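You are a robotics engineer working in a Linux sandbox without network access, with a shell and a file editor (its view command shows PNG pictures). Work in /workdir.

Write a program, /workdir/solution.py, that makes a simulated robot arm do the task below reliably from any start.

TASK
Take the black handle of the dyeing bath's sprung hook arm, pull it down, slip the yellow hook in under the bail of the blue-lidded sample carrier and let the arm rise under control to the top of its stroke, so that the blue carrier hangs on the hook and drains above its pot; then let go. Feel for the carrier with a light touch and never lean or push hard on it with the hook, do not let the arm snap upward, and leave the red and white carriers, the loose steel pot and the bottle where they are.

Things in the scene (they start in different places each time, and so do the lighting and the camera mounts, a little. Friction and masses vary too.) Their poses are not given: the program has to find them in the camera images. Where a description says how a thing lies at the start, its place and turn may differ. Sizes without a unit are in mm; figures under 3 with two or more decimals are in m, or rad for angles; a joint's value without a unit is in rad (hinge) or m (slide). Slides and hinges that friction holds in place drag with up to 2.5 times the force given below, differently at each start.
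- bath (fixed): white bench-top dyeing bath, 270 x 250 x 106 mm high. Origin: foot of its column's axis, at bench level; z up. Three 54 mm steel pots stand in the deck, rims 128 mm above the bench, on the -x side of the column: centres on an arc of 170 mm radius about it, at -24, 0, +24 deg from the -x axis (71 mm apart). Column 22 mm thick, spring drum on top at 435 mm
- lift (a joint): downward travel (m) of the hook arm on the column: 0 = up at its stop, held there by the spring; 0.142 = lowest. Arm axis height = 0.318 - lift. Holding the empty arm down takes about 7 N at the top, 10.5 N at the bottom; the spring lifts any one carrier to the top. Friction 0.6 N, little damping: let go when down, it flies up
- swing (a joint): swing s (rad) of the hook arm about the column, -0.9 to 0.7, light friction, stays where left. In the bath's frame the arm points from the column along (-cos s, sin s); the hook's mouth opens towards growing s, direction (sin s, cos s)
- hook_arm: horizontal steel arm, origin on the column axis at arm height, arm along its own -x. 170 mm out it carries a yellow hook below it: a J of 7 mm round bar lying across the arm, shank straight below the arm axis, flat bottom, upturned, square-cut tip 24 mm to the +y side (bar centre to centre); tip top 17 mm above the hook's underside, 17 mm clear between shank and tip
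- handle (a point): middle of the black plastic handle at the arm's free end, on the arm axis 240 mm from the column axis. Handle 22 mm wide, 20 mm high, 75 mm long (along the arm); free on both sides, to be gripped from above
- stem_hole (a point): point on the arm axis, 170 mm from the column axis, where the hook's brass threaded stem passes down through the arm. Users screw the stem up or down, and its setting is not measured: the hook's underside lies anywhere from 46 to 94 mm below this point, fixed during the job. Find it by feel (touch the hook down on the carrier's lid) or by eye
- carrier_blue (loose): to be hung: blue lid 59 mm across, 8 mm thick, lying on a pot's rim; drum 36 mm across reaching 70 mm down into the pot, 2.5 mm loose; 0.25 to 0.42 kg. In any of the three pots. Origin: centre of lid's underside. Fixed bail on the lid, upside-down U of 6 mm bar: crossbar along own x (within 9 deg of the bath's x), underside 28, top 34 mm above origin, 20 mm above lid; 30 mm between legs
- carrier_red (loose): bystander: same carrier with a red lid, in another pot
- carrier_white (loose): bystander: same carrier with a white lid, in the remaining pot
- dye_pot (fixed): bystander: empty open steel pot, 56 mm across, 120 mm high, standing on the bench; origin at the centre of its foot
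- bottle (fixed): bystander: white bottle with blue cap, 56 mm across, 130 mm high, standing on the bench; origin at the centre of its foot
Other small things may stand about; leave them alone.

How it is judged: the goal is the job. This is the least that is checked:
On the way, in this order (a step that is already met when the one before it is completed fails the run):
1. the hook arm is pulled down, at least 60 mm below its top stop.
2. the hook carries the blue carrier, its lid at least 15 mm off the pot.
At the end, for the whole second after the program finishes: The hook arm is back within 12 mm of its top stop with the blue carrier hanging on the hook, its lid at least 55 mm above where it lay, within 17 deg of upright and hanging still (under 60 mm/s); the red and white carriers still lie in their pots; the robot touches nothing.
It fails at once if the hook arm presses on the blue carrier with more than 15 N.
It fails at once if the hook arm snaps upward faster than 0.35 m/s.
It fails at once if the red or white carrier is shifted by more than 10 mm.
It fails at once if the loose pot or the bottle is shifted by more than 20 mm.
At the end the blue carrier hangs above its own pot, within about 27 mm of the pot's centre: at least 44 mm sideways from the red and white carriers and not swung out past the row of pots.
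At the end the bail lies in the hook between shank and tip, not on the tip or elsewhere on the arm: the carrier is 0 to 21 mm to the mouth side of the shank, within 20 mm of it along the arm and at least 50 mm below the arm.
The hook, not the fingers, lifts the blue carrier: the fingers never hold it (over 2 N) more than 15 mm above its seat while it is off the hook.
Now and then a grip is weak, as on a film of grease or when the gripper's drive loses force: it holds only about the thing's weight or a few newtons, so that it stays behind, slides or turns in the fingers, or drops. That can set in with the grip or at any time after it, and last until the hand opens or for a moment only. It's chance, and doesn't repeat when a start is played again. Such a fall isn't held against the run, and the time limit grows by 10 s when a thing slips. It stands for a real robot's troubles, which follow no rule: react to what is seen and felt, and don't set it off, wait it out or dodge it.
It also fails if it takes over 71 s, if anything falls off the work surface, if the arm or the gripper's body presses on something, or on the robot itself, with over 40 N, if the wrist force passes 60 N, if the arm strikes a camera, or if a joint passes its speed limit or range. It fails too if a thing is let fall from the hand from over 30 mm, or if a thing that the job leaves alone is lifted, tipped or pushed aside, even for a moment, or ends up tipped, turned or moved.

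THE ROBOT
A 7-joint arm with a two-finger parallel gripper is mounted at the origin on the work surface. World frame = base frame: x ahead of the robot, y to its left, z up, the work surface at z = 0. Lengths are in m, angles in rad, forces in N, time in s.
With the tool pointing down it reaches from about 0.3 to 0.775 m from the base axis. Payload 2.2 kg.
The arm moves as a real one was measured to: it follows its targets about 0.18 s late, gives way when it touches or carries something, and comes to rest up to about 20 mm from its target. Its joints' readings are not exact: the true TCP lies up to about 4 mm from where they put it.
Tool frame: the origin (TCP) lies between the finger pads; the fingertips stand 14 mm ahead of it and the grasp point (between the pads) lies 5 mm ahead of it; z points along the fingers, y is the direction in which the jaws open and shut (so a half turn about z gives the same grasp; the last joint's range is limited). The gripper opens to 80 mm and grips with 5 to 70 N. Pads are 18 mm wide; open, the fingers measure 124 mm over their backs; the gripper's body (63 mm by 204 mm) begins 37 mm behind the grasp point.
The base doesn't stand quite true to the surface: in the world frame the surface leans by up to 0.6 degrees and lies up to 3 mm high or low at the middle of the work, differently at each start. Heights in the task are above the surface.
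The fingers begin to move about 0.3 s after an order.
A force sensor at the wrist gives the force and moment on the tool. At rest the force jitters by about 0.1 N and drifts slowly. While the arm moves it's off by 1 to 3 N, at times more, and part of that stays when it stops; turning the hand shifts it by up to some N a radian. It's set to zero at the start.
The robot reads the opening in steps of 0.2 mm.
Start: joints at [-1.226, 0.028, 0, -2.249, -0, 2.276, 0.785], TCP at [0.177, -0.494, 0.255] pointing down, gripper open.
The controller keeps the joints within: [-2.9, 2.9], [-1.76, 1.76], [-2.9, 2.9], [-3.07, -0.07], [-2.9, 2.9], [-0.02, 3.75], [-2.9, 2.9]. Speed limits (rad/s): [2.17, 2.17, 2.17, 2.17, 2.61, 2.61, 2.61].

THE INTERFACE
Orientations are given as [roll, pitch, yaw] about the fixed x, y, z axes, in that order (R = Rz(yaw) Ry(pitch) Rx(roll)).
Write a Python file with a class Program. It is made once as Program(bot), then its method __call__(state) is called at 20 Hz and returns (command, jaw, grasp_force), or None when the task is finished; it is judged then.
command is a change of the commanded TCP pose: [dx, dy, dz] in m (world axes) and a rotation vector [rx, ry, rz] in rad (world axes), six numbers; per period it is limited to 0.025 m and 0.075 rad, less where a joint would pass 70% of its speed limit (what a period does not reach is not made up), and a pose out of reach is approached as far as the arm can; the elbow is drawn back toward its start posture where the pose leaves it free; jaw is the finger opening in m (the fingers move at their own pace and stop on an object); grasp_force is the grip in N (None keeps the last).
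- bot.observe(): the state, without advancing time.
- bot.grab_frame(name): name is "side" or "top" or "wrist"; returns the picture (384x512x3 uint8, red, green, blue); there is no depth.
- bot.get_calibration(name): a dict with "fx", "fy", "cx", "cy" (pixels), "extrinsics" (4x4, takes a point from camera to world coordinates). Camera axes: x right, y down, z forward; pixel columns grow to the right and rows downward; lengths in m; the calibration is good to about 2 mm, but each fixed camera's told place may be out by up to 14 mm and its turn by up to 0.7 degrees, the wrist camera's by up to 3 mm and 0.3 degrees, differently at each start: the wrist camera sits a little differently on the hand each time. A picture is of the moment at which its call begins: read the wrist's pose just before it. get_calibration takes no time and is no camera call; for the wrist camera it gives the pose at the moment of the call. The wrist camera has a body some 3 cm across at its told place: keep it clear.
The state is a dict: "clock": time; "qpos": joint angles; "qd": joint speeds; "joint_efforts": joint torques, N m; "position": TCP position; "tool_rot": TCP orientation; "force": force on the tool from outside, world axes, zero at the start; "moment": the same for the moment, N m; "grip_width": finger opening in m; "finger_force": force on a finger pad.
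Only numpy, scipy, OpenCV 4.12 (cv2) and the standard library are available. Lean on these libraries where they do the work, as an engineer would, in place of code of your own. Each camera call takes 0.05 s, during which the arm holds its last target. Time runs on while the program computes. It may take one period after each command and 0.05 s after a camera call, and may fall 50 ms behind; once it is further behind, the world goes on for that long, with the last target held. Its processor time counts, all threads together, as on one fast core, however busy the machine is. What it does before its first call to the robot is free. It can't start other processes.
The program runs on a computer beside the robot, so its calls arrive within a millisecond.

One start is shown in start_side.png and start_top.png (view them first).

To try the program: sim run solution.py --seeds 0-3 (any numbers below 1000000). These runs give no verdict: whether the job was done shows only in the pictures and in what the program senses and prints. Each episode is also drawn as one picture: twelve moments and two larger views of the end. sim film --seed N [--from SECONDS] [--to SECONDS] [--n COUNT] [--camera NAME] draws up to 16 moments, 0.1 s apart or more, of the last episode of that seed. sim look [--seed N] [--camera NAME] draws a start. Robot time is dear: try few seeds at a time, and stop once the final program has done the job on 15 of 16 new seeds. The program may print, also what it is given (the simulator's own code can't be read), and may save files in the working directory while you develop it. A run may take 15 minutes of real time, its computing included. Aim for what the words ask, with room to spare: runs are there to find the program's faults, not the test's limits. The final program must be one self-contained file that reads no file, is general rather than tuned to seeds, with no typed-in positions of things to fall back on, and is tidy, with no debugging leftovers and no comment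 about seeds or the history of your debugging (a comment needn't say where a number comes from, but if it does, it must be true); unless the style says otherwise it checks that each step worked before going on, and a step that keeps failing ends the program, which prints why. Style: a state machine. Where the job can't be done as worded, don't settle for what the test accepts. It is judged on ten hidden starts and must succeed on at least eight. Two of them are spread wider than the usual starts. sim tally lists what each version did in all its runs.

View /workdir/start_side.png

View /workdir/start_top.png

```bash
cd /workdir; ls -la; sim --help; sim run --help; sim look --help; sim film --help; nproc; python3 -c "import matplotlib; print(matplotlib.__version__)"
```

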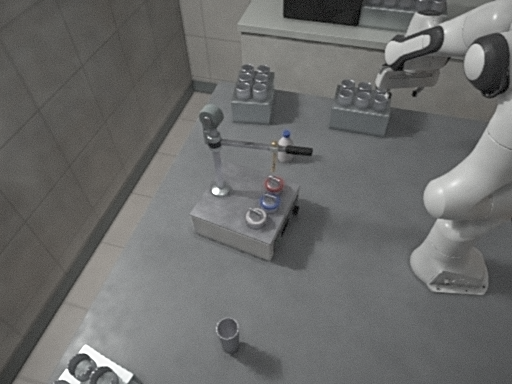

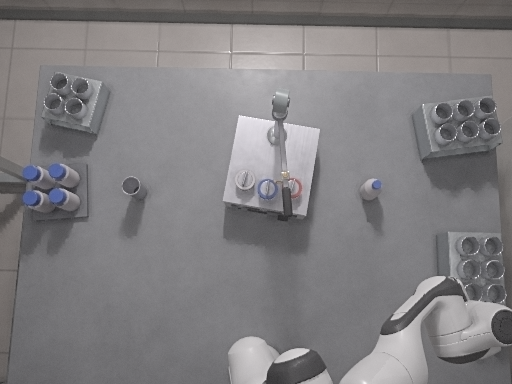

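```text
total 520
drwxr-xr-x  3 agent agent   4096 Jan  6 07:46 .
drwxr-xr-x 23 root  root    4096 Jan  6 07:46 ..
drwxr-xr-x  2 agent agent   4096 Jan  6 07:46 pics
-rw-r--r--  1 agent agent 281267 Jan  1  1970 start_side.png
-rw-r--r--  1 agent agent 233746 Jan  1  1970 start_top.png
usage: sim [-h] {run,look,film,tally} ...

positional arguments:
  {run,look,film,tally}

options:
  -h, --help            show this help message and exit
usage: sim run [-h] [--seeds SEEDS] [--film] program

positional arguments:
  program

options:
  -h, --help     show this help message and exit
  --seeds SEEDS
  --film
usage: sim look [-h] [--seed SEED] [--camera CAMERA]

options:
  -h, --help       show this help message and exit
  --seed SEED
  --camera CAMERA
usage: sim film [-h] [--seed SEED] [--from START] [--to STOP] [--n N]
                [--camera CAMERA]

options:
  -h, --help       show this help message and exit
  --seed SEED
  --from START
  --to STOP
  --n N
  --camera CAMERA
4
Traceback (most recent call last):
  File "<string>", line 1, in <module>
    import matplotlib; print(matplotlib.__version__)
    ^^^^^^^^^^^^^^^^^
ModuleNotFoundError: No module named 'matplotlib'
```

```bash
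cd /workdir; for s in 0 1 2 3 4 5 6 7; do sim look --seed $s --camera top; sim look --seed $s --camera side; done; sim look --seed 0 --camera wrist; ls pics; python3 -c "import cv2, scipy, numpy,sys; print(cv2.__version__, scipy.__version__, numpy.__version__, sys.version)"; sim tally
```

```text
picture: /workdir/pics/look_1.png
picture: /workdir/pics/look_2.png
picture: /workdir/pics/look_3.png
picture: /workdir/pics/look_4.png
picture: /workdir/pics/look_5.png
picture: /workdir/pics/look_6.png
picture: /workdir/pics/look_7.png
picture: /workdir/pics/look_8.png
picture: /workdir/pics/look_9.png
picture: /workdir/pics/look_10.png
picture: /workdir/pics/look_11.png
picture: /workdir/pics/look_12.png
picture: /workdir/pics/look_13.png
picture: /workdir/pics/look_14.png
picture: /workdir/pics/look_15.png
picture: /workdir/pics/look_16.png
picture: /workdir/pics/look_17.png
look_1.png
look_10.png
look_11.png
look_12.png
look_13.png
look_14.png
look_15.png
look_16.png
look_17.png
look_2.png
look_3.png
look_4.png
look_5.png
look_6.png
look_7.png
look_8.png
look_9.png
4.12.0 1.16.1 2.3.5 3.13.15 (main, Aug  5 2026, 12:25:43) [GCC 15.3.0]
no runs yet
```

```bash
cd /workdir; cat > mont.py <<'E'
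import cv2,sys,numpy as np
out=sys.argv[1]; nc=int(sys.argv[2]); ims=[cv2.imread(f) for f in sys.argv[3:]]
while len(ims)%nc: ims.append(np.zeros_like(ims[0]))
cv2.imwrite(out,np.vstack([np.hstack(ims[i:i+nc]) for i in range(0,len(ims),nc)]))
E
python3 mont.py a.png 3 pics/look_{1,3,5,7,9,11,13,15,17}.png; python3 mont.py b.png 3 pics/look_{2,4,6,8,10,12,14,16}.png
```

View /workdir/a.png

View /workdir/b.png

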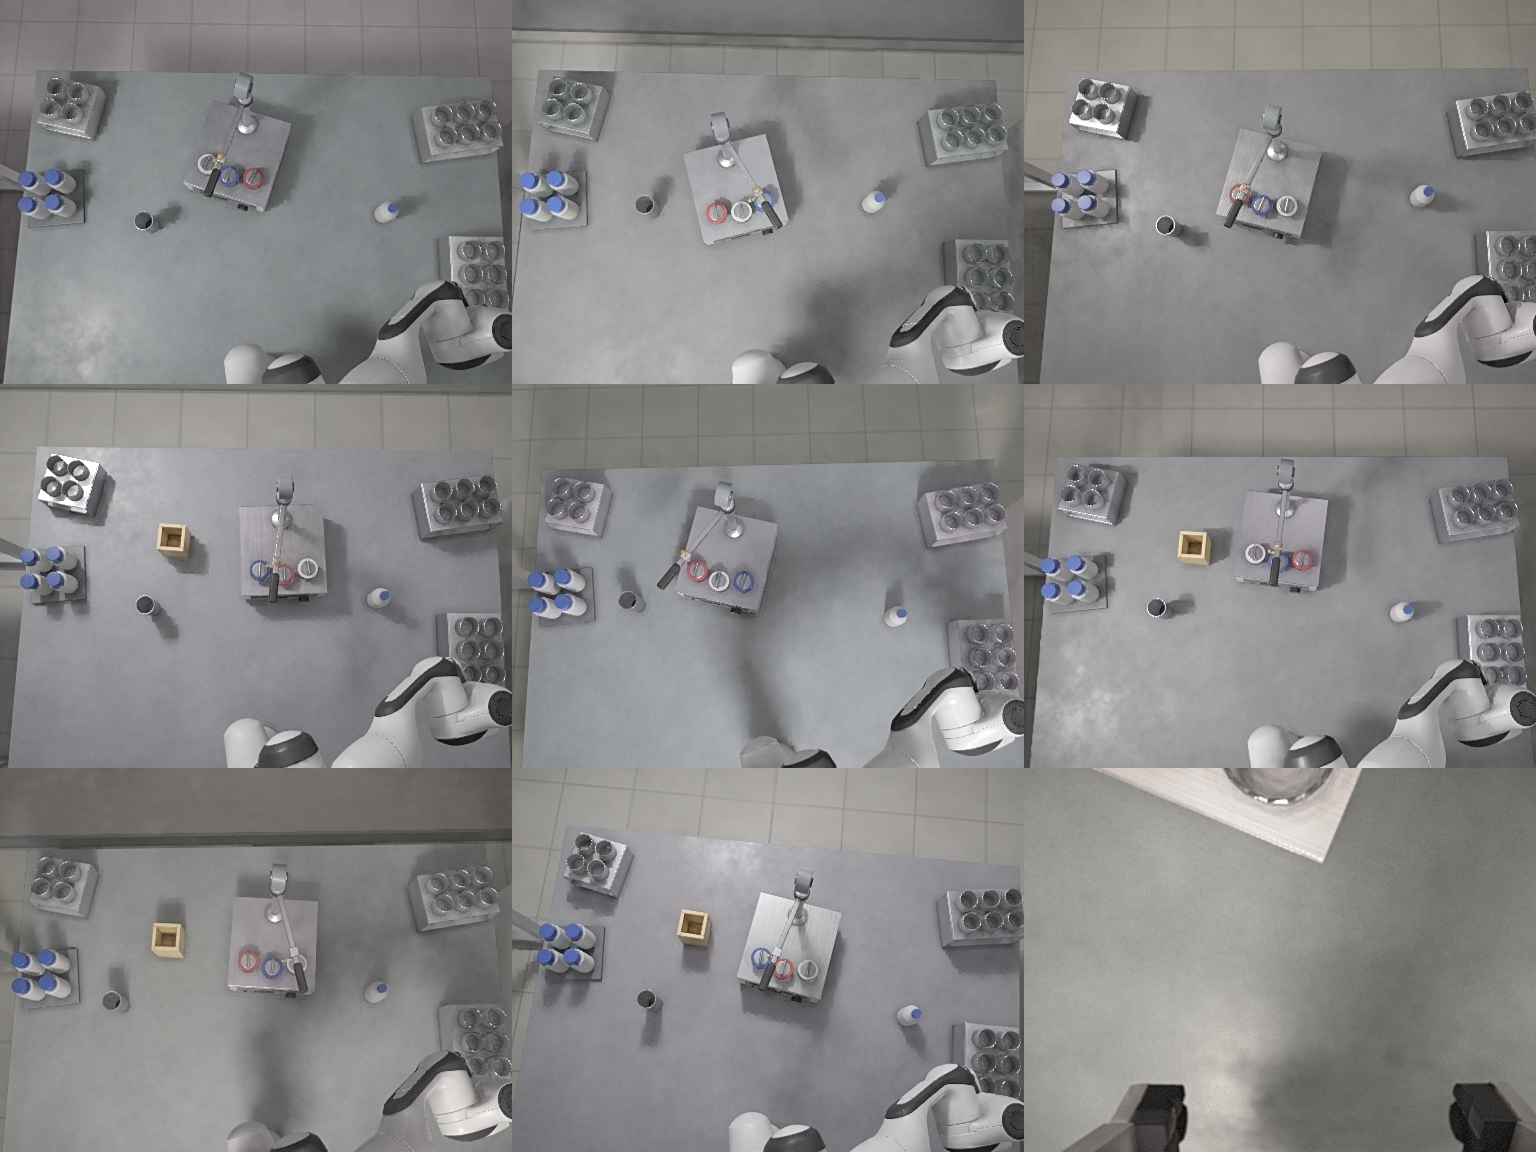

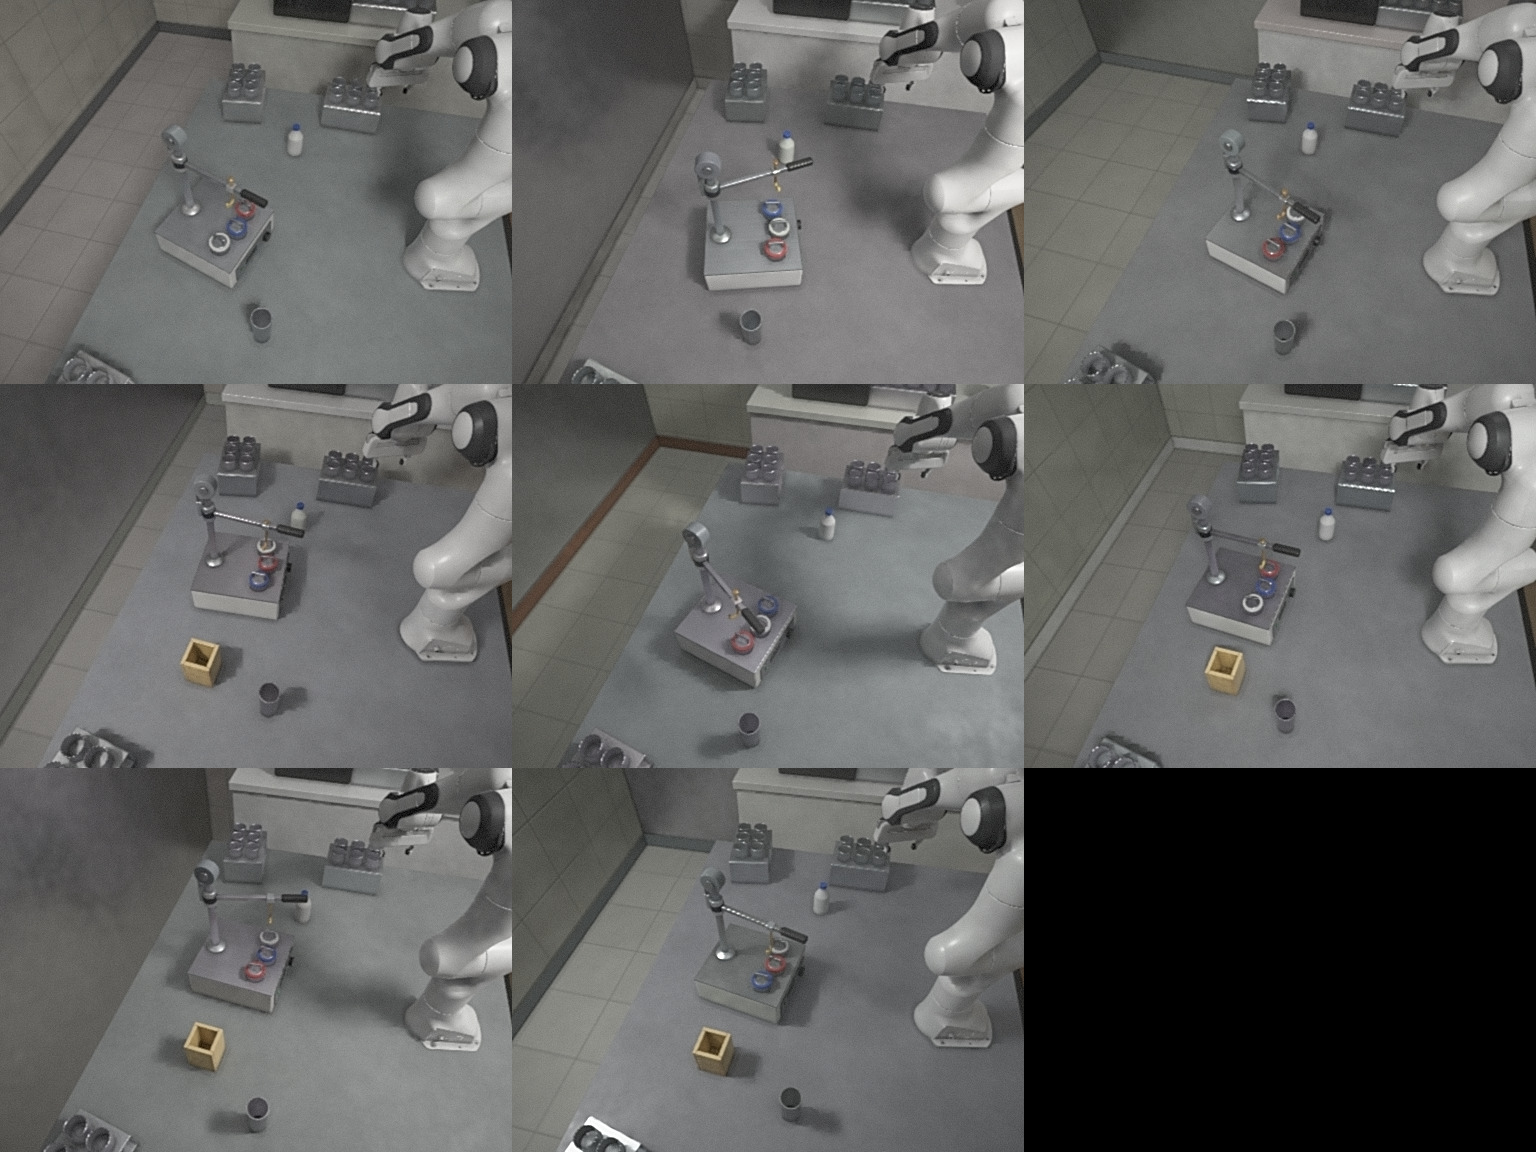

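```bash
cd /workdir; mkdir -p d0; cat > probe0.py <<'E'
import numpy as np, pickle, time, os
class Program:
    def __init__(s,bot): s.bot=bot
    def __call__(s,st):
        d={n:(s.bot.get_calibration(n),s.bot.grab_frame(n)) for n in("top","side","wrist")}
        d['st']=st
        pickle.dump(d,open('/workdir/d0/%d.pkl'%time.time_ns(),'wb'))
        np.set_printoptions(precision=4,suppress=True)
        if len(os.listdir('/workdir/d0'))<3:
            print(st)
            for n in("top","side","wrist"): print(n,d[n][0])
        return None
E
time sim run probe0.py --seeds 0-7; ls d0
```

```text
seed 0: ran (1.45 s)
  peaks (forces smoothed over 0.04 s; joint_speed as a share of its limit): {'wrist_N': 0.05, 'joint_speed': 0.0}
seed 1: ran (1.45 s)
  peaks (forces smoothed over 0.04 s; joint_speed as a share of its limit): {'wrist_N': 0.06, 'joint_speed': 0.0}
  printed:
    {'clock': 0.0, 'qpos': array([-1.2261,  0.0277,  0.0001, -2.2526,  0.    ,  2.2766,  0.7854]), 'qd': array([-0.0021, -0.0006,  0.0023,  0.002 ,  0.0015,  0.002 ,  0.0009]), 'joint_efforts': array([  0.2334, -29.3877,   0.2579,  21.5056,   0.478 ,   2.44  ,
             0.0295]), 'position': array([ 0.177 , -0.4927,  0.2531]), 'tool_rot': array([-3.1416,  0.0036, -1.226 ]), 'force': array([0., 0., 0.]), 'moment': array([ 0.0036, -0.0083,  0.0024]), 'finger_force': 0.0, 'grip_width': 0.08058499999999999}
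    top {'fx': 511.541857828674, 'fy': 511.541857828674, 'cx': 261.4266226404892, 'cy': 189.65145813962158, 'extrinsics': array([[ 0.0145, -0.9825,  0.1858,  0.2588],
           [-0.9997, -0.0174, -0.014 ,  0.0226],
           [ 0.017 , -0.1855, -0.9825,  1.5613],
           [ 0.    ,  0.    ,  0.    ,  1.    ]])}
    side {'fx': 399.4791025599525, 'fy': 399.4791025599525, 'cx': 260.71082709959876, 'cy': 189.47782081780545, 'extrinsics': array([[-0.98  , -0.1603,  0.1181,  0.3711],
           [-0.1988,  0.7569, -0.6225,  0.7082],
           [ 0.0104, -0.6335, -0.7736,  1.0846],
           [ 0.    ,  0.    ,  0.    ,  1.    ]])}
    wrist {'fx': 378.13114165678866, 'fy': 378.13114165678866, 'cx': 264.0728890572209, 'cy': 191.60345276708136, 'extrinsics': array([[-0.941 , -0.3144, -0.1251,  0.2117],
           [-0.3384,  0.8739,  0.3489, -0.5654],
           [-0.0004,  0.3707, -0.9288,  0.3312],
           [ 0.    ,  0.    ,  0.    ,  1.    ]])}
seed 2: ran (1.45 s)
  peaks (forces smoothed over 0.04 s; joint_speed as a share of its limit): {'wrist_N': 0.07, 'joint_speed': 0.0}
  printed:
    {'clock': 0.0, 'qpos': array([-1.2261,  0.0277,  0.0001, -2.2526, -0.    ,  2.2766,  0.7854]), 'qd': array([ 0.0014,  0.0003,  0.001 , -0.0022,  0.0012,  0.0008,  0.    ]), 'joint_efforts': array([ -0.1215, -29.3104,  -0.0932,  21.5387,   0.4807,   2.4459,
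             0.0251]), 'position': array([ 0.177 , -0.4927,  0.2531]), 'tool_rot': array([-3.1416,  0.0036, -1.226 ]), 'force': array([0., 0., 0.]), 'moment': array([ 0.0009,  0.0047, -0.0026]), 'finger_force': 0.0, 'grip_width': 0.08058499999999999}
    top {'fx': 511.541857828674, 'fy': 511.541857828674, 'cx': 261.4266226404892, 'cy': 189.65145813962158, 'extrinsics': array([[ 0.0011, -0.9809,  0.1946,  0.248 ],
           [-0.9994,  0.0055,  0.0337, -0.0216],
           [-0.0342, -0.1946, -0.9803,  1.5682],
           [ 0.    ,  0.    ,  0.    ,  1.    ]])}
    side {'fx': 399.4791025599525, 'fy': 399.4791025599525, 'cx': 260.71082709959876, 'cy': 189.47782081780545, 'extrinsics': array([[-0.9669, -0.1991,  0.1595,  0.3474],
           [-0.2551,  0.7508, -0.6093,  0.7159],
           [ 0.0015, -0.6298, -0.7768,  1.0974],
           [ 0.    ,  0.    ,  0.    ,  1.    ]])}
    wrist {'fx': 378.13114165678866, 'fy': 378.13114165678866, 'cx': 264.0728890572209, 'cy': 191.60345276708136, 'extrinsics': array([[-0.941 , -0.3144, -0.1251,  0.2117],
           [-0.3384,  0.8739,  0.3489, -0.5654],
           [-0.0004,  0.3707, -0.9288,  0.3312],
           [ 0.    ,  0.    ,  0.    ,  1.    ]])}
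seed 3: ran (1.45 s)
  peaks (forces smoothed over 0.04 s; joint_speed as a share of its limit): {'wrist_N': 0.08, 'joint_speed': 0.0}
seed 4: ran (1.45 s)
  peaks (forces smoothed over 0.04 s; joint_speed as a share of its limit): {'wrist_N': 0.07, 'joint_speed': 0.0}
seed 5: ran (1.45 s)
  peaks (forces smoothed over 0.04 s; joint_speed as a share of its limit): {'wrist_N': 0.1, 'joint_speed': 0.0}
seed 6: ran (1.45 s)
  peaks (forces smoothed over 0.04 s; joint_speed as a share of its limit): {'wrist_N': 0.07, 'joint_speed': 0.0}
seed 7: ran (1.45 s)
  peaks (forces smoothed over 0.04 s; joint_speed as a share of its limit): {'wrist_N': 0.07, 'joint_speed': 0.0}
8 run
1799221747238464260.pkl
1799221747275900310.pkl
1799221747368090818.pkl
1799221747543002308.pkl
1799221751193236952.pkl
1799221751312172893.pkl
1799221751487436842.pkl
1799221752116612708.pkl

real	0m10.568s
user	0m0.036s
sys	0m0.012s
```

```bash
cd /workdir; cat > t.py <<'E'
import pickle,glob,numpy as np,cv2
from scipy.spatial.transform import Rotation as R
np.set_printoptions(precision=4,suppress=True)
ims=[]
for f in sorted(glob.glob('d0/*')):
    d=pickle.load(open(f,'rb')); st=d['st']
    Rt=R.from_euler('xyz',st['tool_rot']).as_matrix(); E=d['wrist'][0]['extrinsics']
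    print(Rt.T@(E[:3,3]-st['position']), (Rt.T@E[:3,:3]).ravel())
    im=d['top'][1][60:260,150:350,::-1]; ims.append(cv2.resize(im,None,fx=2,fy=2,interpolation=cv2.INTER_CUBIC))
cv2.imwrite('a.png',np.vstack([np.hstack(ims[:4]),np.hstack(ims[4:])]))
E
python3 t.py
```

View /workdir/a.png

```text
[ 0.0798 -0.0082 -0.0784] [ 0.0004 -0.9301 -0.3673  1.      0.0005 -0.0002  0.0004 -0.3673  0.9301]
[ 0.0798 -0.0082 -0.0784] [ 0.0004 -0.9301 -0.3673  1.      0.0005 -0.0002  0.0004 -0.3673  0.9301]
[ 0.0798 -0.0082 -0.0784] [ 0.0004 -0.9301 -0.3673  1.      0.0005 -0.0002  0.0004 -0.3673  0.9301]
[ 0.0798 -0.0082 -0.0784] [ 0.0004 -0.9301 -0.3673  1.      0.0005 -0.0002  0.0004 -0.3673  0.9301]
[ 0.0798 -0.0082 -0.0784] [ 0.0004 -0.9301 -0.3673  1.      0.0005 -0.0002  0.0004 -0.3673  0.9301]
[ 0.0798 -0.0082 -0.0784] [ 0.0004 -0.9301 -0.3673  1.      0.0005 -0.0002  0.0004 -0.3673  0.9301]
[ 0.0798 -0.0082 -0.0784] [ 0.0004 -0.9301 -0.3673  1.      0.0005 -0.0002  0.0004 -0.3673  0.9301]
[ 0.0798 -0.0082 -0.0784] [ 0.0004 -0.9301 -0.3673  1.      0.0005 -0.0002  0.0004 -0.3673  0.9301]
```

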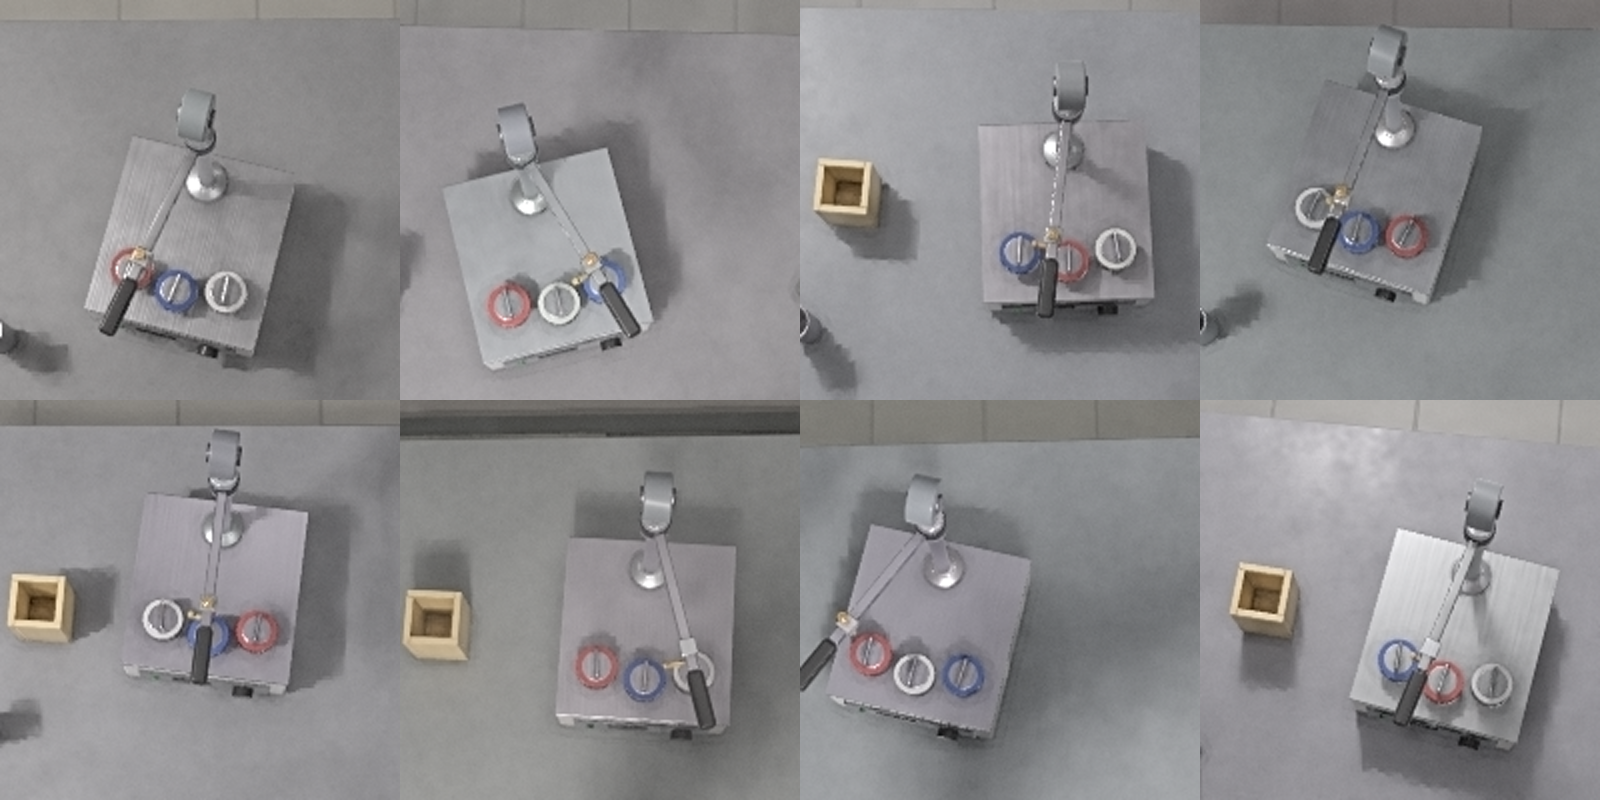

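```bash
cd /workdir; cat > vis.py <<'E'
import itertools
import cv2
import numpy as np
from scipy import ndimage, optimize

POT_RADIUS=0.170; POT_ANGLES=np.radians([-24,0,24]); LID_Z=0.136; LID_R=0.0295; ARM_Z=0.318

class View:
    def __init__(self, calib, image):
        self.image=image.astype(np.float32)
        self.f=np.array([calib['fx'],calib['fy']]); self.c=np.array([calib['cx'],calib['cy']])
        E=np.asarray(calib['extrinsics']); self.rot=E[:3,:3]; self.eye=E[:3,3]
    def project(self,p):
        q=(p-self.eye)@self.rot
        return q[...,:2]/q[...,2:]*self.f+self.c
    def sample(self,p):
        uv=self.project(p).astype(np.float32)
        return cv2.remap(self.image,uv,None,cv2.INTER_LINEAR,borderMode=cv2.BORDER_CONSTANT,borderValue=(np.nan,)*3)
    def plan(self,xs,ys,z):
        X,Y=np.meshgrid(xs,ys,indexing='ij')
        return self.sample(np.stack([X,Y,np.full_like(X,z)],-1))

def outward(a):
    return np.stack([-np.cos(a),np.sin(a)],-1)

def ring_response(ch,step):
    n=int(0.04/step); r=np.hypot(*np.mgrid[-n:n+1,-n:n+1])*step
    def mean(lo,hi):
        k=((r>=lo)&(r<hi)).astype(np.float32); return cv2.filter2D(ch,-1,k/k.sum())
    ring=mean(.022,.029)
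    return np.minimum(ring-mean(0.008,.018),ring-mean(.032,.038))

def find_bath(view):
    step=.003; xs=np.arange(.2,.95,step); ys=np.arange(-.55,.55,step)
    im=np.nan_to_num(view.plan(xs,ys,LID_Z))
    r,g,b=cv2.split(im); lum=(r+g+b)/3
    resp={'blue':ring_response((b-np.maximum(r,g))/(lum+20),step),'red':ring_response((r-np.maximum(b,g))/(lum+20),step),
      'white':ring_response(np.log(im.min(2)+20),step)}
    resp={k:np.clip(v,0,.2) for k,v in resp.items()}
    resp['white']*=.5
    best=[]
    for yaw in np.radians(np.arange(-60,61,2)):
        offs=POT_RADIUS*(outward(POT_ANGLES-yaw)-outward(-yaw))
        sh={(k,i):np.roll(v,tuple(-np.round(offs[i]/step).astype(int)),(0,1)) for k,v in resp.items() for i in range(3)}
        for perm in itertools.permutations(resp):
            s=sum(sh[k,i] for i,k in enumerate(perm))
            _,m,_,(j,i)=cv2.minMaxLoc(s)
            best.append((m,yaw,perm,np.array([xs[i],ys[j]])-POT_RADIUS*outward(-yaw),[round(float(sh[k,n][i,j]),3) for n,k in enumerate(perm)]))
    best.sort(key=lambda t:-t[0])
    return best

def find_handle(view,col,yaw):
    a=-yaw+np.arange(-1.1,.9,.01)
    rr=np.arange(.21,.271,.004)
    def strip(off):
        o=outward(a); t=np.stack([np.sin(a),np.cos(a)],-1)
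        p=col+o[:,None]*rr[None,:,None]+t[:,None]*off
        return np.log(view.sample(np.dstack([p,np.full(p.shape[:2],ARM_Z+.005)])).max(2)+10)
    core=np.mean([strip(o) for o in(-.006,0,.006)],0)
    s=np.minimum(np.mean(strip(.019)-core,1),np.mean(strip(-.019)-core,1))
    i=np.nanargmax(s); return a[i],s[i]
E
cat > t.py <<'E'
import pickle,glob,time
from vis import *
for f in sorted(glob.glob('d0/*')):
    d=pickle.load(open(f,'rb')); v=View(*d['top']); t=time.process_time(); b=find_bath(v); t=time.process_time()-t
    o=[x for x in b if x[2]!=b[0][2]][0]
    a,s=find_handle(v,b[0][3],b[0][1])
    print(np.round(b[0][0],3),np.degrees(b[0][1]).round(),b[0][2:],'| next',round(o[0],3),'| swing',round(a+b[0][1],2),s,t)
E
python3 t.py
```

```text
0.384 -14.0 (('white', 'blue', 'red'), array([0.65595027, 0.05687328]), [0.1, 0.158, 0.126]) | next 0.286 | swing 0.16 0.6894217 0.6577961229999998
0.39 14.0 (('blue', 'white', 'red'), array([0.63195027, 0.13312672]), [0.09, 0.1, 0.2]) | next 0.301 | swing -0.32 0.6063945 0.635596488
0.344 2.0 (('white', 'red', 'blue'), array([ 0.67589644, -0.07306709]), [0.1, 0.129, 0.115]) | next 0.244 | swing 0.14 0.4125243 0.6504576900000001
0.436 -20.0 (('red', 'blue', 'white'), array([0.73774775, 0.03685658]), [0.2, 0.136, 0.1]) | next 0.339 | swing 0.01 0.72905326 0.6323335060000002
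0.407 -10.0 (('red', 'blue', 'white'), array([ 0.73041732, -0.01852019]), [0.2, 0.107, 0.1]) | next 0.316 | swing -0.04 0.6519855 0.5518754429999992
0.418 -2.0 (('white', 'blue', 'red'), array([ 0.69089644, -0.04893291]), [0.083, 0.146, 0.189]) | next 0.341 | swing -0.28 0.52735233 0.5770018380000002
0.419 -14.0 (('blue', 'white', 'red'), array([0.69195027, 0.10787328]), [0.131, 0.1, 0.188]) | next 0.304 | swing 0.43 0.6049518 0.6896291900000007
0.409 -10.0 (('white', 'red', 'blue'), array([ 0.67641732, -0.04252019]), [0.093, 0.19, 0.126]) | next 0.318 | swing 0.1 0.49428332 0.7032323759999999
```

```bash
cd /workdir; mkdir -p d1; cat > base.py <<'E'
import pickle,time
from scipy.spatial.transform import Rotation as Rot
DT=.05
def hand_rot(a,p): return Rot.from_euler('xyz',[np.pi,-p,-a])
class Base:
    def __init__(s,bot):
        s.bot=bot; s.g=None; s.log=[]; s.pics=[]; s.jaw=.08; s.gf=40; s.tag=''
    def __call__(s,st):
        s.st=st; s.p=np.array(st['position']); s.R=Rot.from_euler('xyz',st['tool_rot'])
        if s.g is None:
            s.cp=s.p.copy(); s.cR=s.R; s.g=s.main()
        p0,R0=s.cp.copy(),s.cR
        try: next(s.g)
        except StopIteration:
            pickle.dump((s.log,s.pics),open('/workdir/%s/%d.pkl'%(s.dir,time.time_ns()),'wb')); return None
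        s.log.append(dict(st,cp=s.cp.copy(),cR=s.cR.as_quat(),tag=s.tag))
        return np.r_[s.cp-p0,(s.cR*R0.inv()).as_rotvec()],s.jaw,s.gf
    def view(s,n):
        st=s.bot.observe(); c=s.bot.get_calibration(n); im=s.bot.grab_frame(n); s.pics.append((n,c,im,st,s.tag)); return View(c,im)
    def move(s,p,R,T):
        p0,R0=s.cp.copy(),s.cR; rv=(R*R0.inv()).as_rotvec(); n=int(T/DT)
        for i in range(1,n+1):
            u=i/n; u=u*u*(3-2*u); s.cp=p0+u*(p-p0); s.cR=Rot.from_rotvec(u*rv)*R0; yield
    def wait(s,T):
        for _ in range(int(T/DT)): yield
    def settle(s,p,R,T):
        for _ in range(int(T/DT)):
            s.cp=s.cp+.1*(p-s.p); s.cR=Rot.from_rotvec(.1*(R*s.R.inv()).as_rotvec())*s.cR; yield
E
cat > m1.py <<'E'
class Program(Base):
    dir='d1'
    def main(s):
        v=s.view('top'); b=find_bath(v)[0]; col=b[3]; a,_=find_handle(v,col,b[1]); print(b,a)
        R=hand_rot(a,np.radians(30)); g=np.r_[col+.23*outward(a),.44]
        yield from s.move(s.cp+[0,0,.15],s.cR,.8)
        yield from s.move(g,R,2.5)
        s.tag='w'; yield from s.wait(1); s.view('wrist')
        s.tag='s'; yield from s.settle(g,R,1.5); s.view('wrist'); s.view('side')
        s.tag='d'; yield from s.move(s.cp+[0,0,-.06],s.cR,2); yield from s.wait(.6); s.view('wrist')
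E
cat vis.py base.py m1.py > p1.py; sim run p1.py --seeds 0-2
cat > t.py <<'E'
import pickle,glob,cv2,numpy as np
from scipy.spatial.transform import Rotation as Rot
np.set_printoptions(precision=2,suppress=True,linewidth=200)
rows=[]
for f in sorted(glob.glob('d1/*')):
    log,pics=pickle.load(open(f,'rb'))
    rows.append(np.hstack([p[2][...,::-1] for p in pics[2:]]))
for l in log[::3]:
    print('%.2f'%l['clock'],l['tag'],l['cp']*1e3,(l['position']-l['cp'])*1e3,np.degrees((Rot.from_euler('xyz',l['tool_rot'])*Rot.from_quat(l['cR']).inv()).as_rotvec()),l['force'])
cv2.imwrite('a.png',np.vstack(rows))
E
python3 t.py
```

View /workdir/a.png

```text
seed 0: ran (10.15 s, 0.25 s of it while the program computed)
  peaks (forces smoothed over 0.04 s; joint_speed as a share of its limit): {'wrist_N': 1.71, 'joint_speed': 0.31}
  printed:
    (0.4364571273326874, np.float64(-0.3490658503988659), ('red', 'blue', 'white'), array([0.73774775, 0.03685658]), [0.2, 0.136, 0.1]) 0.3590658503988668
seed 1: ran (10.0 s, 0.1 s of it while the program computed)
  peaks (forces smoothed over 0.04 s; joint_speed as a share of its limit): {'wrist_N': 1.72, 'joint_speed': 0.33}
  printed:
    (0.389914870262146, np.float64(0.24434609527920614), ('blue', 'white', 'red'), array([0.63195027, 0.13312672]), [0.09, 0.1, 0.2]) -0.5643460952792055
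seed 2: ran (9.99 s, 0.09 s of it while the program computed)
  peaks (forces smoothed over 0.04 s; joint_speed as a share of its limit): {'wrist_N': 1.73, 'joint_speed': 0.38}
  printed:
    (0.38360923528671265, np.float64(-0.24434609527920614), ('white', 'blue', 'red'), array([0.65595027, 0.05687328]), [0.1, 0.158, 0.126]) 0.4043460952792072
seed 0 drawn, picture: /workdir/pics/film_11_0.png
seed 1 drawn, picture: /workdir/pics/film_11_1.png
seed 2 drawn, picture: /workdir/pics/film_11_2.png
3 run
0.00  [ 176.97 -492.74  254.83] [ 0.    0.   -1.68] [0. 0. 0.] [0. 0. 0.]
0.29  [ 176.97 -492.74  276.58] [ -0.01  -0.   -23.44] [-0.  0. -0.] [0.04 0.06 0.08]
0.44  [ 176.97 -492.74  314.15] [  0.26  -0.74 -58.2 ] [-0.17 -0.06 -0.  ] [ 0.13 -0.32 -1.85]
0.59  [ 176.97 -492.74  355.68] [  0.79  -2.22 -77.77] [-0.07 -0.03 -0.  ] [ 0.29  0.08 -1.06]
0.74  [ 176.97 -492.74  389.3 ] [  1.09  -3.05 -69.2 ] [-0.16 -0.06 -0.  ] [-0.01 -0.62 -0.55]
0.89  [ 176.97 -492.74  403.14] [  0.59  -1.66 -38.42] [-0.54 -0.19 -0.  ] [ 0.9  -0.91  1.68]
1.04  [ 179.74 -486.11  403.52] [-2.75 -6.7  -9.43] [-0.7  -0.12 -0.48] [-0.15 -0.25  2.18]
1.19  [ 187.6  -467.3   404.61] [-10.31 -24.85  -3.96] [-0.19  0.44 -1.78] [-0.87 -0.6   0.59]
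1.34  [ 199.85 -437.99  406.29] [-17.12 -49.2   -6.87] [ 0.99  1.49 -3.14] [-0.3  -1.53 -0.76]
1.49  [ 215.8  -399.83  408.49] [-21.1  -67.94  -9.1 ] [ 2.5   2.66 -4.1 ] [ 0.52 -1.44 -0.94]
1.64  [ 234.75 -354.48  411.1 ] [-22.53 -80.89  -7.5 ] [ 3.37  3.25 -4.77] [ 0.52 -1.09 -0.33]
1.79  [ 256.02 -303.6   414.03] [-23.44 -89.15  -4.91] [ 3.81  3.58 -5.03] [-0.23 -0.63 -0.3 ]
1.94  [ 278.9  -248.85  417.19] [-24.35 -93.64  -3.31] [ 4.08  3.87 -4.9 ] [-1.48 -0.12 -0.1 ]
2.09  [ 302.71 -191.88  420.47] [-24.9  -94.9   -2.79] [ 4.16  4.17 -4.97] [ 0.64  0.17 -0.02]
2.24  [ 326.75 -134.37  423.78] [-25.25 -93.11  -2.89] [ 3.99  4.39 -5.06] [-0.56  0.72  0.65]
2.39  [350.33 -77.96 427.03] [-26.1  -89.15  -3.3 ] [ 3.56  4.4  -5.08] [-0.88  0.97  0.41]
2.54  [372.75 -24.31 430.11] [-27.27 -83.81  -3.8 ] [ 2.95  4.13 -4.97] [0.15 0.87 0.94]
2.69  [393.32  24.91 432.95] [-28.05 -77.46  -4.55] [ 2.27  3.62 -4.7 ] [-0.36  0.91  0.31]
2.84  [411.35  68.05 435.43] [-30.69 -70.83  -7.34] [ 1.45  2.79 -4.35] [-0.18  1.22 -0.92]
2.99  [426.14 103.44 437.47] [-32.46 -60.61  -7.23] [ 1.03  1.7  -3.77] [0.13 0.93 0.6 ]
3.14  [437.01 129.44 438.97] [-29.6  -48.03  -5.9 ] [ 0.58  0.95 -2.91] [-0.22  1.05  0.74]
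3.29  [443.25 144.37 439.83] [-22.7  -33.41  -5.06] [-0.07  0.48 -1.83] [0.28 1.07 0.02]
3.44 w [444.5  147.36 440.  ] [-13.69 -16.4   -4.49] [-0.61  0.13 -0.54] [-0.41  2.01  0.82]
3.59 w [444.5  147.36 440.  ] [-7.91 -6.84 -4.5 ] [-0.81  0.09  0.18] [0.23 1.35 0.9 ]
3.74 w [444.5  147.36 440.  ] [-5.97 -4.52 -5.03] [-0.94  0.18  0.34] [-0.22  1.05  0.46]
3.89 w [444.5  147.36 440.  ] [-5.9  -4.72 -4.68] [-0.95  0.2   0.37] [-0.38  1.16  0.7 ]
4.04 w [444.5  147.36 440.  ] [-6.11 -4.7  -4.19] [-0.93  0.19  0.39] [-0.16  0.98  0.61]
4.19 w [444.5  147.36 440.  ] [-6.22 -4.58 -4.06] [-0.9   0.19  0.41] [-0.32  1.07  0.85]
4.34 w [444.5  147.36 440.  ] [-6.22 -4.55 -4.12] [-0.86  0.22  0.43] [-0.06  1.05  0.77]
4.54 s [445.73 148.26 440.84] [-7.4  -5.42 -5.09] [-0.97  0.29  0.55] [-0.13  1.    0.95]
4.69 s [447.55 149.57 442.16] [-8.96 -6.47 -6.49] [-1.07  0.38  0.66] [-0.08  0.94  1.05]
4.84 s [449.11 150.66 443.26] [-9.38 -6.55 -6.51] [-1.09  0.29  0.67] [0.04 1.52 0.54]
4.99 s [450.21 151.36 443.97] [-8.78 -5.87 -5.91] [-0.97  0.16  0.68] [-0.36  1.06  0.11]
5.14 s [450.78 151.7  444.37] [-7.63 -5.17 -5.46] [-0.8   0.07  0.71] [-0.36  0.92  0.44]
5.29 s [450.91 151.81 444.61] [-6.43 -4.62 -5.3 ] [-0.63  0.01  0.74] [-0.44  1.23  0.36]
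5.44 s [450.74 151.78 444.77] [-5.43 -4.16 -5.27] [-0.49 -0.06  0.79] [-0.65  1.3   0.74]
5.59 s [450.41 151.64 444.9 ] [-4.71 -3.74 -5.28] [-0.37 -0.17  0.86] [-0.71  1.3   0.57]
5.74 s [450.02 151.44 444.99] [-4.21 -3.38 -5.27] [-0.27 -0.3   0.93] [-0.51  1.13  0.72]
5.89 s [449.62 151.21 445.05] [-3.75 -3.03 -5.18] [-0.17 -0.46  1.02] [-0.57  1.03  0.86]
6.14 d [449.48 151.12 444.62] [-3.46 -2.81 -4.67] [-0.09 -0.57  1.08] [-0.64  1.21  0.75]
6.29 d [449.48 151.12 442.48] [-3.35 -2.84 -2.7 ] [-0.07 -0.56  1.09] [-0.45  1.11  0.76]
6.44 d [449.48 151.12 438.81] [-3.16 -2.7   0.46] [-0.08 -0.56  1.08] [-0.39  1.18  0.81]
6.59 d [449.48 151.12 433.94] [-2.74 -2.35  3.72] [-0.09 -0.45  1.03] [-0.56  0.98  0.58]
6.74 d [449.48 151.12 428.15] [-2.06 -1.98  6.74] [-0.13 -0.23  0.94] [0.19 1.21 0.42]
6.89 d [449.48 151.12 421.75] [-1.39 -1.74  9.27] [-0.21  0.1   0.8 ] [0.13 1.23 1.22]
7.04 d [449.48 151.12 415.05] [-1.68 -2.08 10.3 ] [-0.38  0.54  0.6 ] [-0.32  1.44  0.7 ]
7.19 d [449.48 151.12 408.35] [-1.82 -2.16 10.63] [-0.45  0.68  0.52] [-0.26  1.28  0.81]
7.34 d [449.48 151.12 401.96] [-1.81 -2.23 10.2 ] [-0.46  0.7   0.51] [-0.94  1.46  0.34]
7.49 d [449.48 151.12 396.17] [-1.8  -2.31  9.3 ] [-0.47  0.71  0.5 ] [-0.27  1.3   0.52]
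7.64 d [449.48 151.12 391.29] [-1.81 -2.36  8.  ] [-0.48  0.71  0.5 ] [-0.24  1.    0.6 ]
7.79 d [449.48 151.12 387.63] [-1.83 -2.4   6.26] [-0.49  0.72  0.49] [-0.55  1.5   0.27]
7.94 d [449.48 151.12 385.49] [-1.86 -2.43  4.05] [-0.49  0.73  0.49] [-0.44  0.93  0.46]
8.09 d [449.48 151.12 385.05] [-1.9  -2.46  1.47] [-0.49  0.75  0.49] [-0.29  1.37  1.07]
8.24 d [449.48 151.12 385.05] [-1.95 -2.47  0.09] [-0.49  0.77  0.49] [-0.37  1.27  0.51]
8.39 d [449.48 151.12 385.05] [-1.93 -2.41  0.07] [-0.47  0.74  0.5 ] [-0.2   1.19  0.53]
8.54 d [449.48 151.12 385.05] [-1.89 -2.36  0.27] [-0.44  0.69  0.52] [-0.16  1.16  0.64]
```

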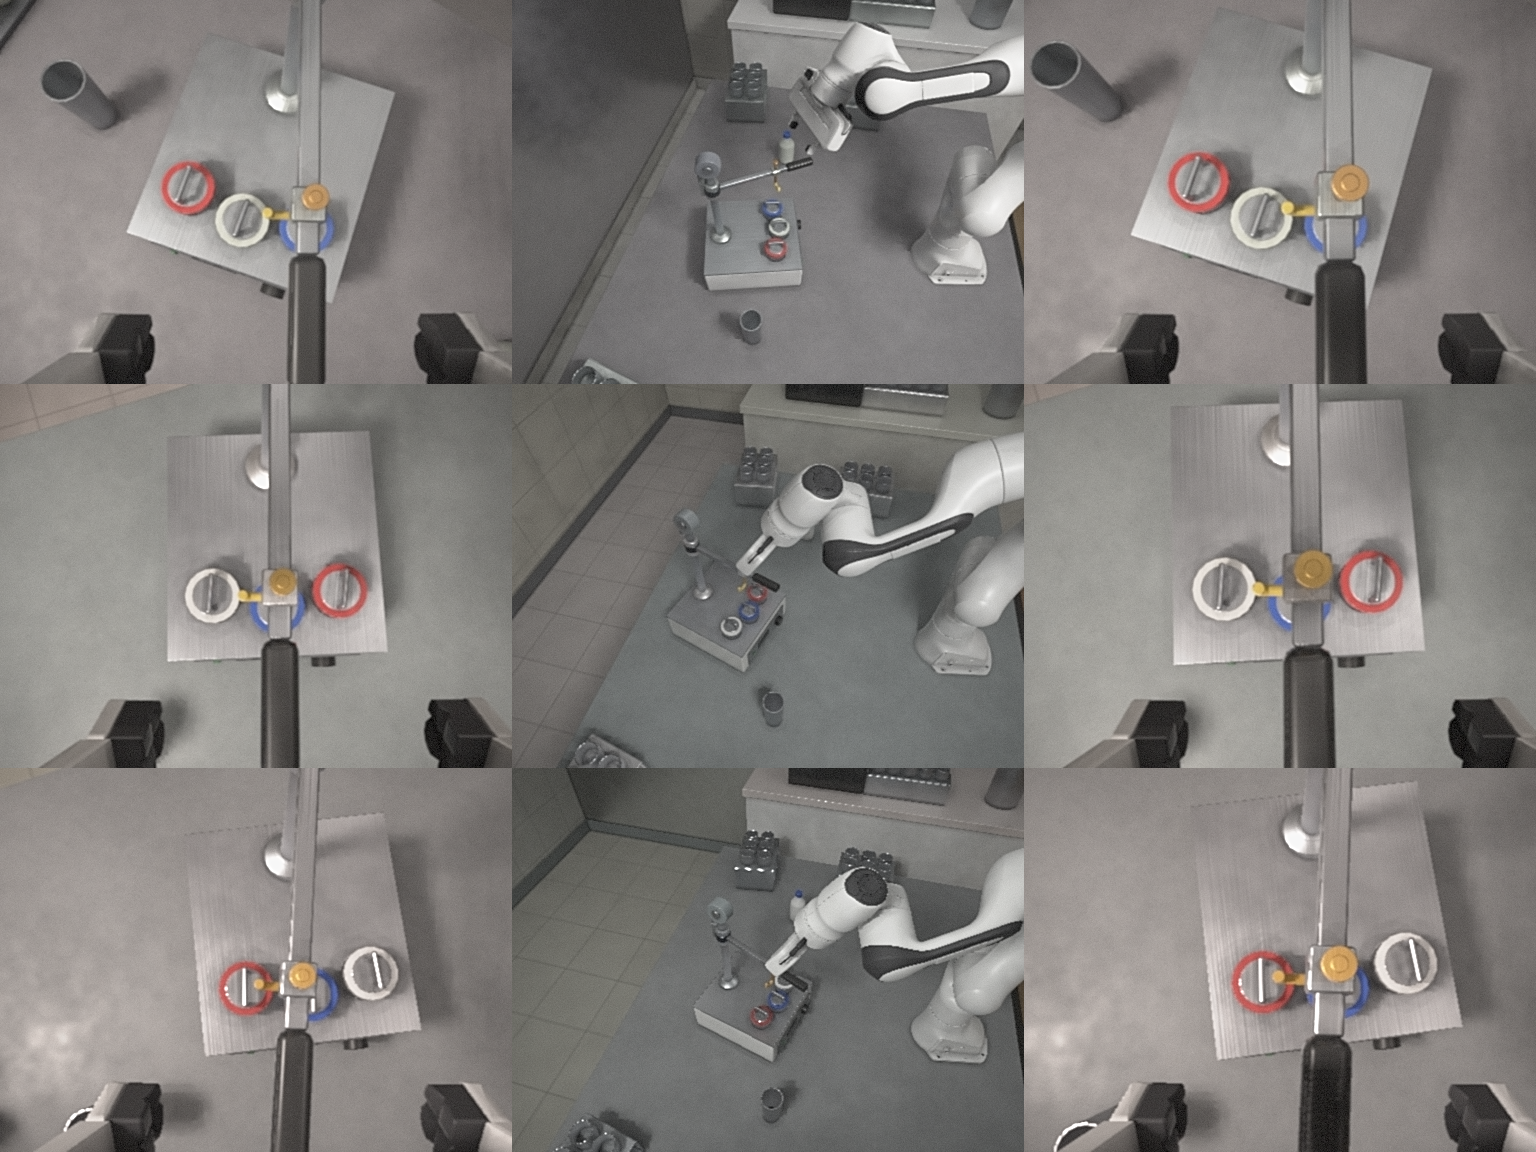

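```bash
cd /workdir; cat > t.py <<'E'
import pickle,glob
from vis import *
rows=[]
for f in sorted(glob.glob('d1/*')):
    log,pics=pickle.load(open(f,'rb'))
    v=View(*pics[4][1:3]); im=pics[4][2][130:330,120:400,::-1]
    rows.append(cv2.resize(im,None,fx=2.5,fy=2.5,interpolation=cv2.INTER_CUBIC))
    for k in (1,2,4):
        v=View(*pics[k][1:3]); b=find_bath(v)[0]; print(b, find_handle(v,b[3],b[1]), v.eye)
    print(pics[0][1]['extrinsics'][:3,3])
rows.append(cv2.resize(pics[4][2][200:384,0:258,::-1],(700,500),interpolation=cv2.INTER_CUBIC))
cv2.imwrite('a.png',np.vstack([np.hstack(rows[:2]),np.hstack(rows[2:])]))
E
python3 t.py
```

View /workdir/a.png

```text
(0.44050025939941406, np.float64(0.20943951023931956), ('blue', 'white', 'red'), array([0.63628509, 0.10634499]), [0.141, 0.1, 0.2]) (np.float64(-0.8194395102393193), np.float32(0.4204675)) [0.45285002 0.03202508 0.54404665]
(0.3973503112792969, np.float64(0.20943951023931956), ('blue', 'white', 'red'), array([0.63628509, 0.10634499]), [0.097, 0.1, 0.2]) (np.float64(-0.14943951023931862), np.float32(0.34669957)) [0.45903306 0.03295911 0.54781326]
Traceback (most recent call last):
  File "/workdir/t.py", line 9, in <module>
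    v=View(*pics[k][1:3]); b=find_bath(v)[0]; print(b, find_handle(v,b[3],b[1]), v.eye)
                                                       ~~~~~~~~~~~^^^^^^^^^^^^^
  File "/workdir/vis.py", line 61, in find_handle
    i=np.nanargmax(s); return a[i],s[i]
ValueError: All-NaN slice encountered
```

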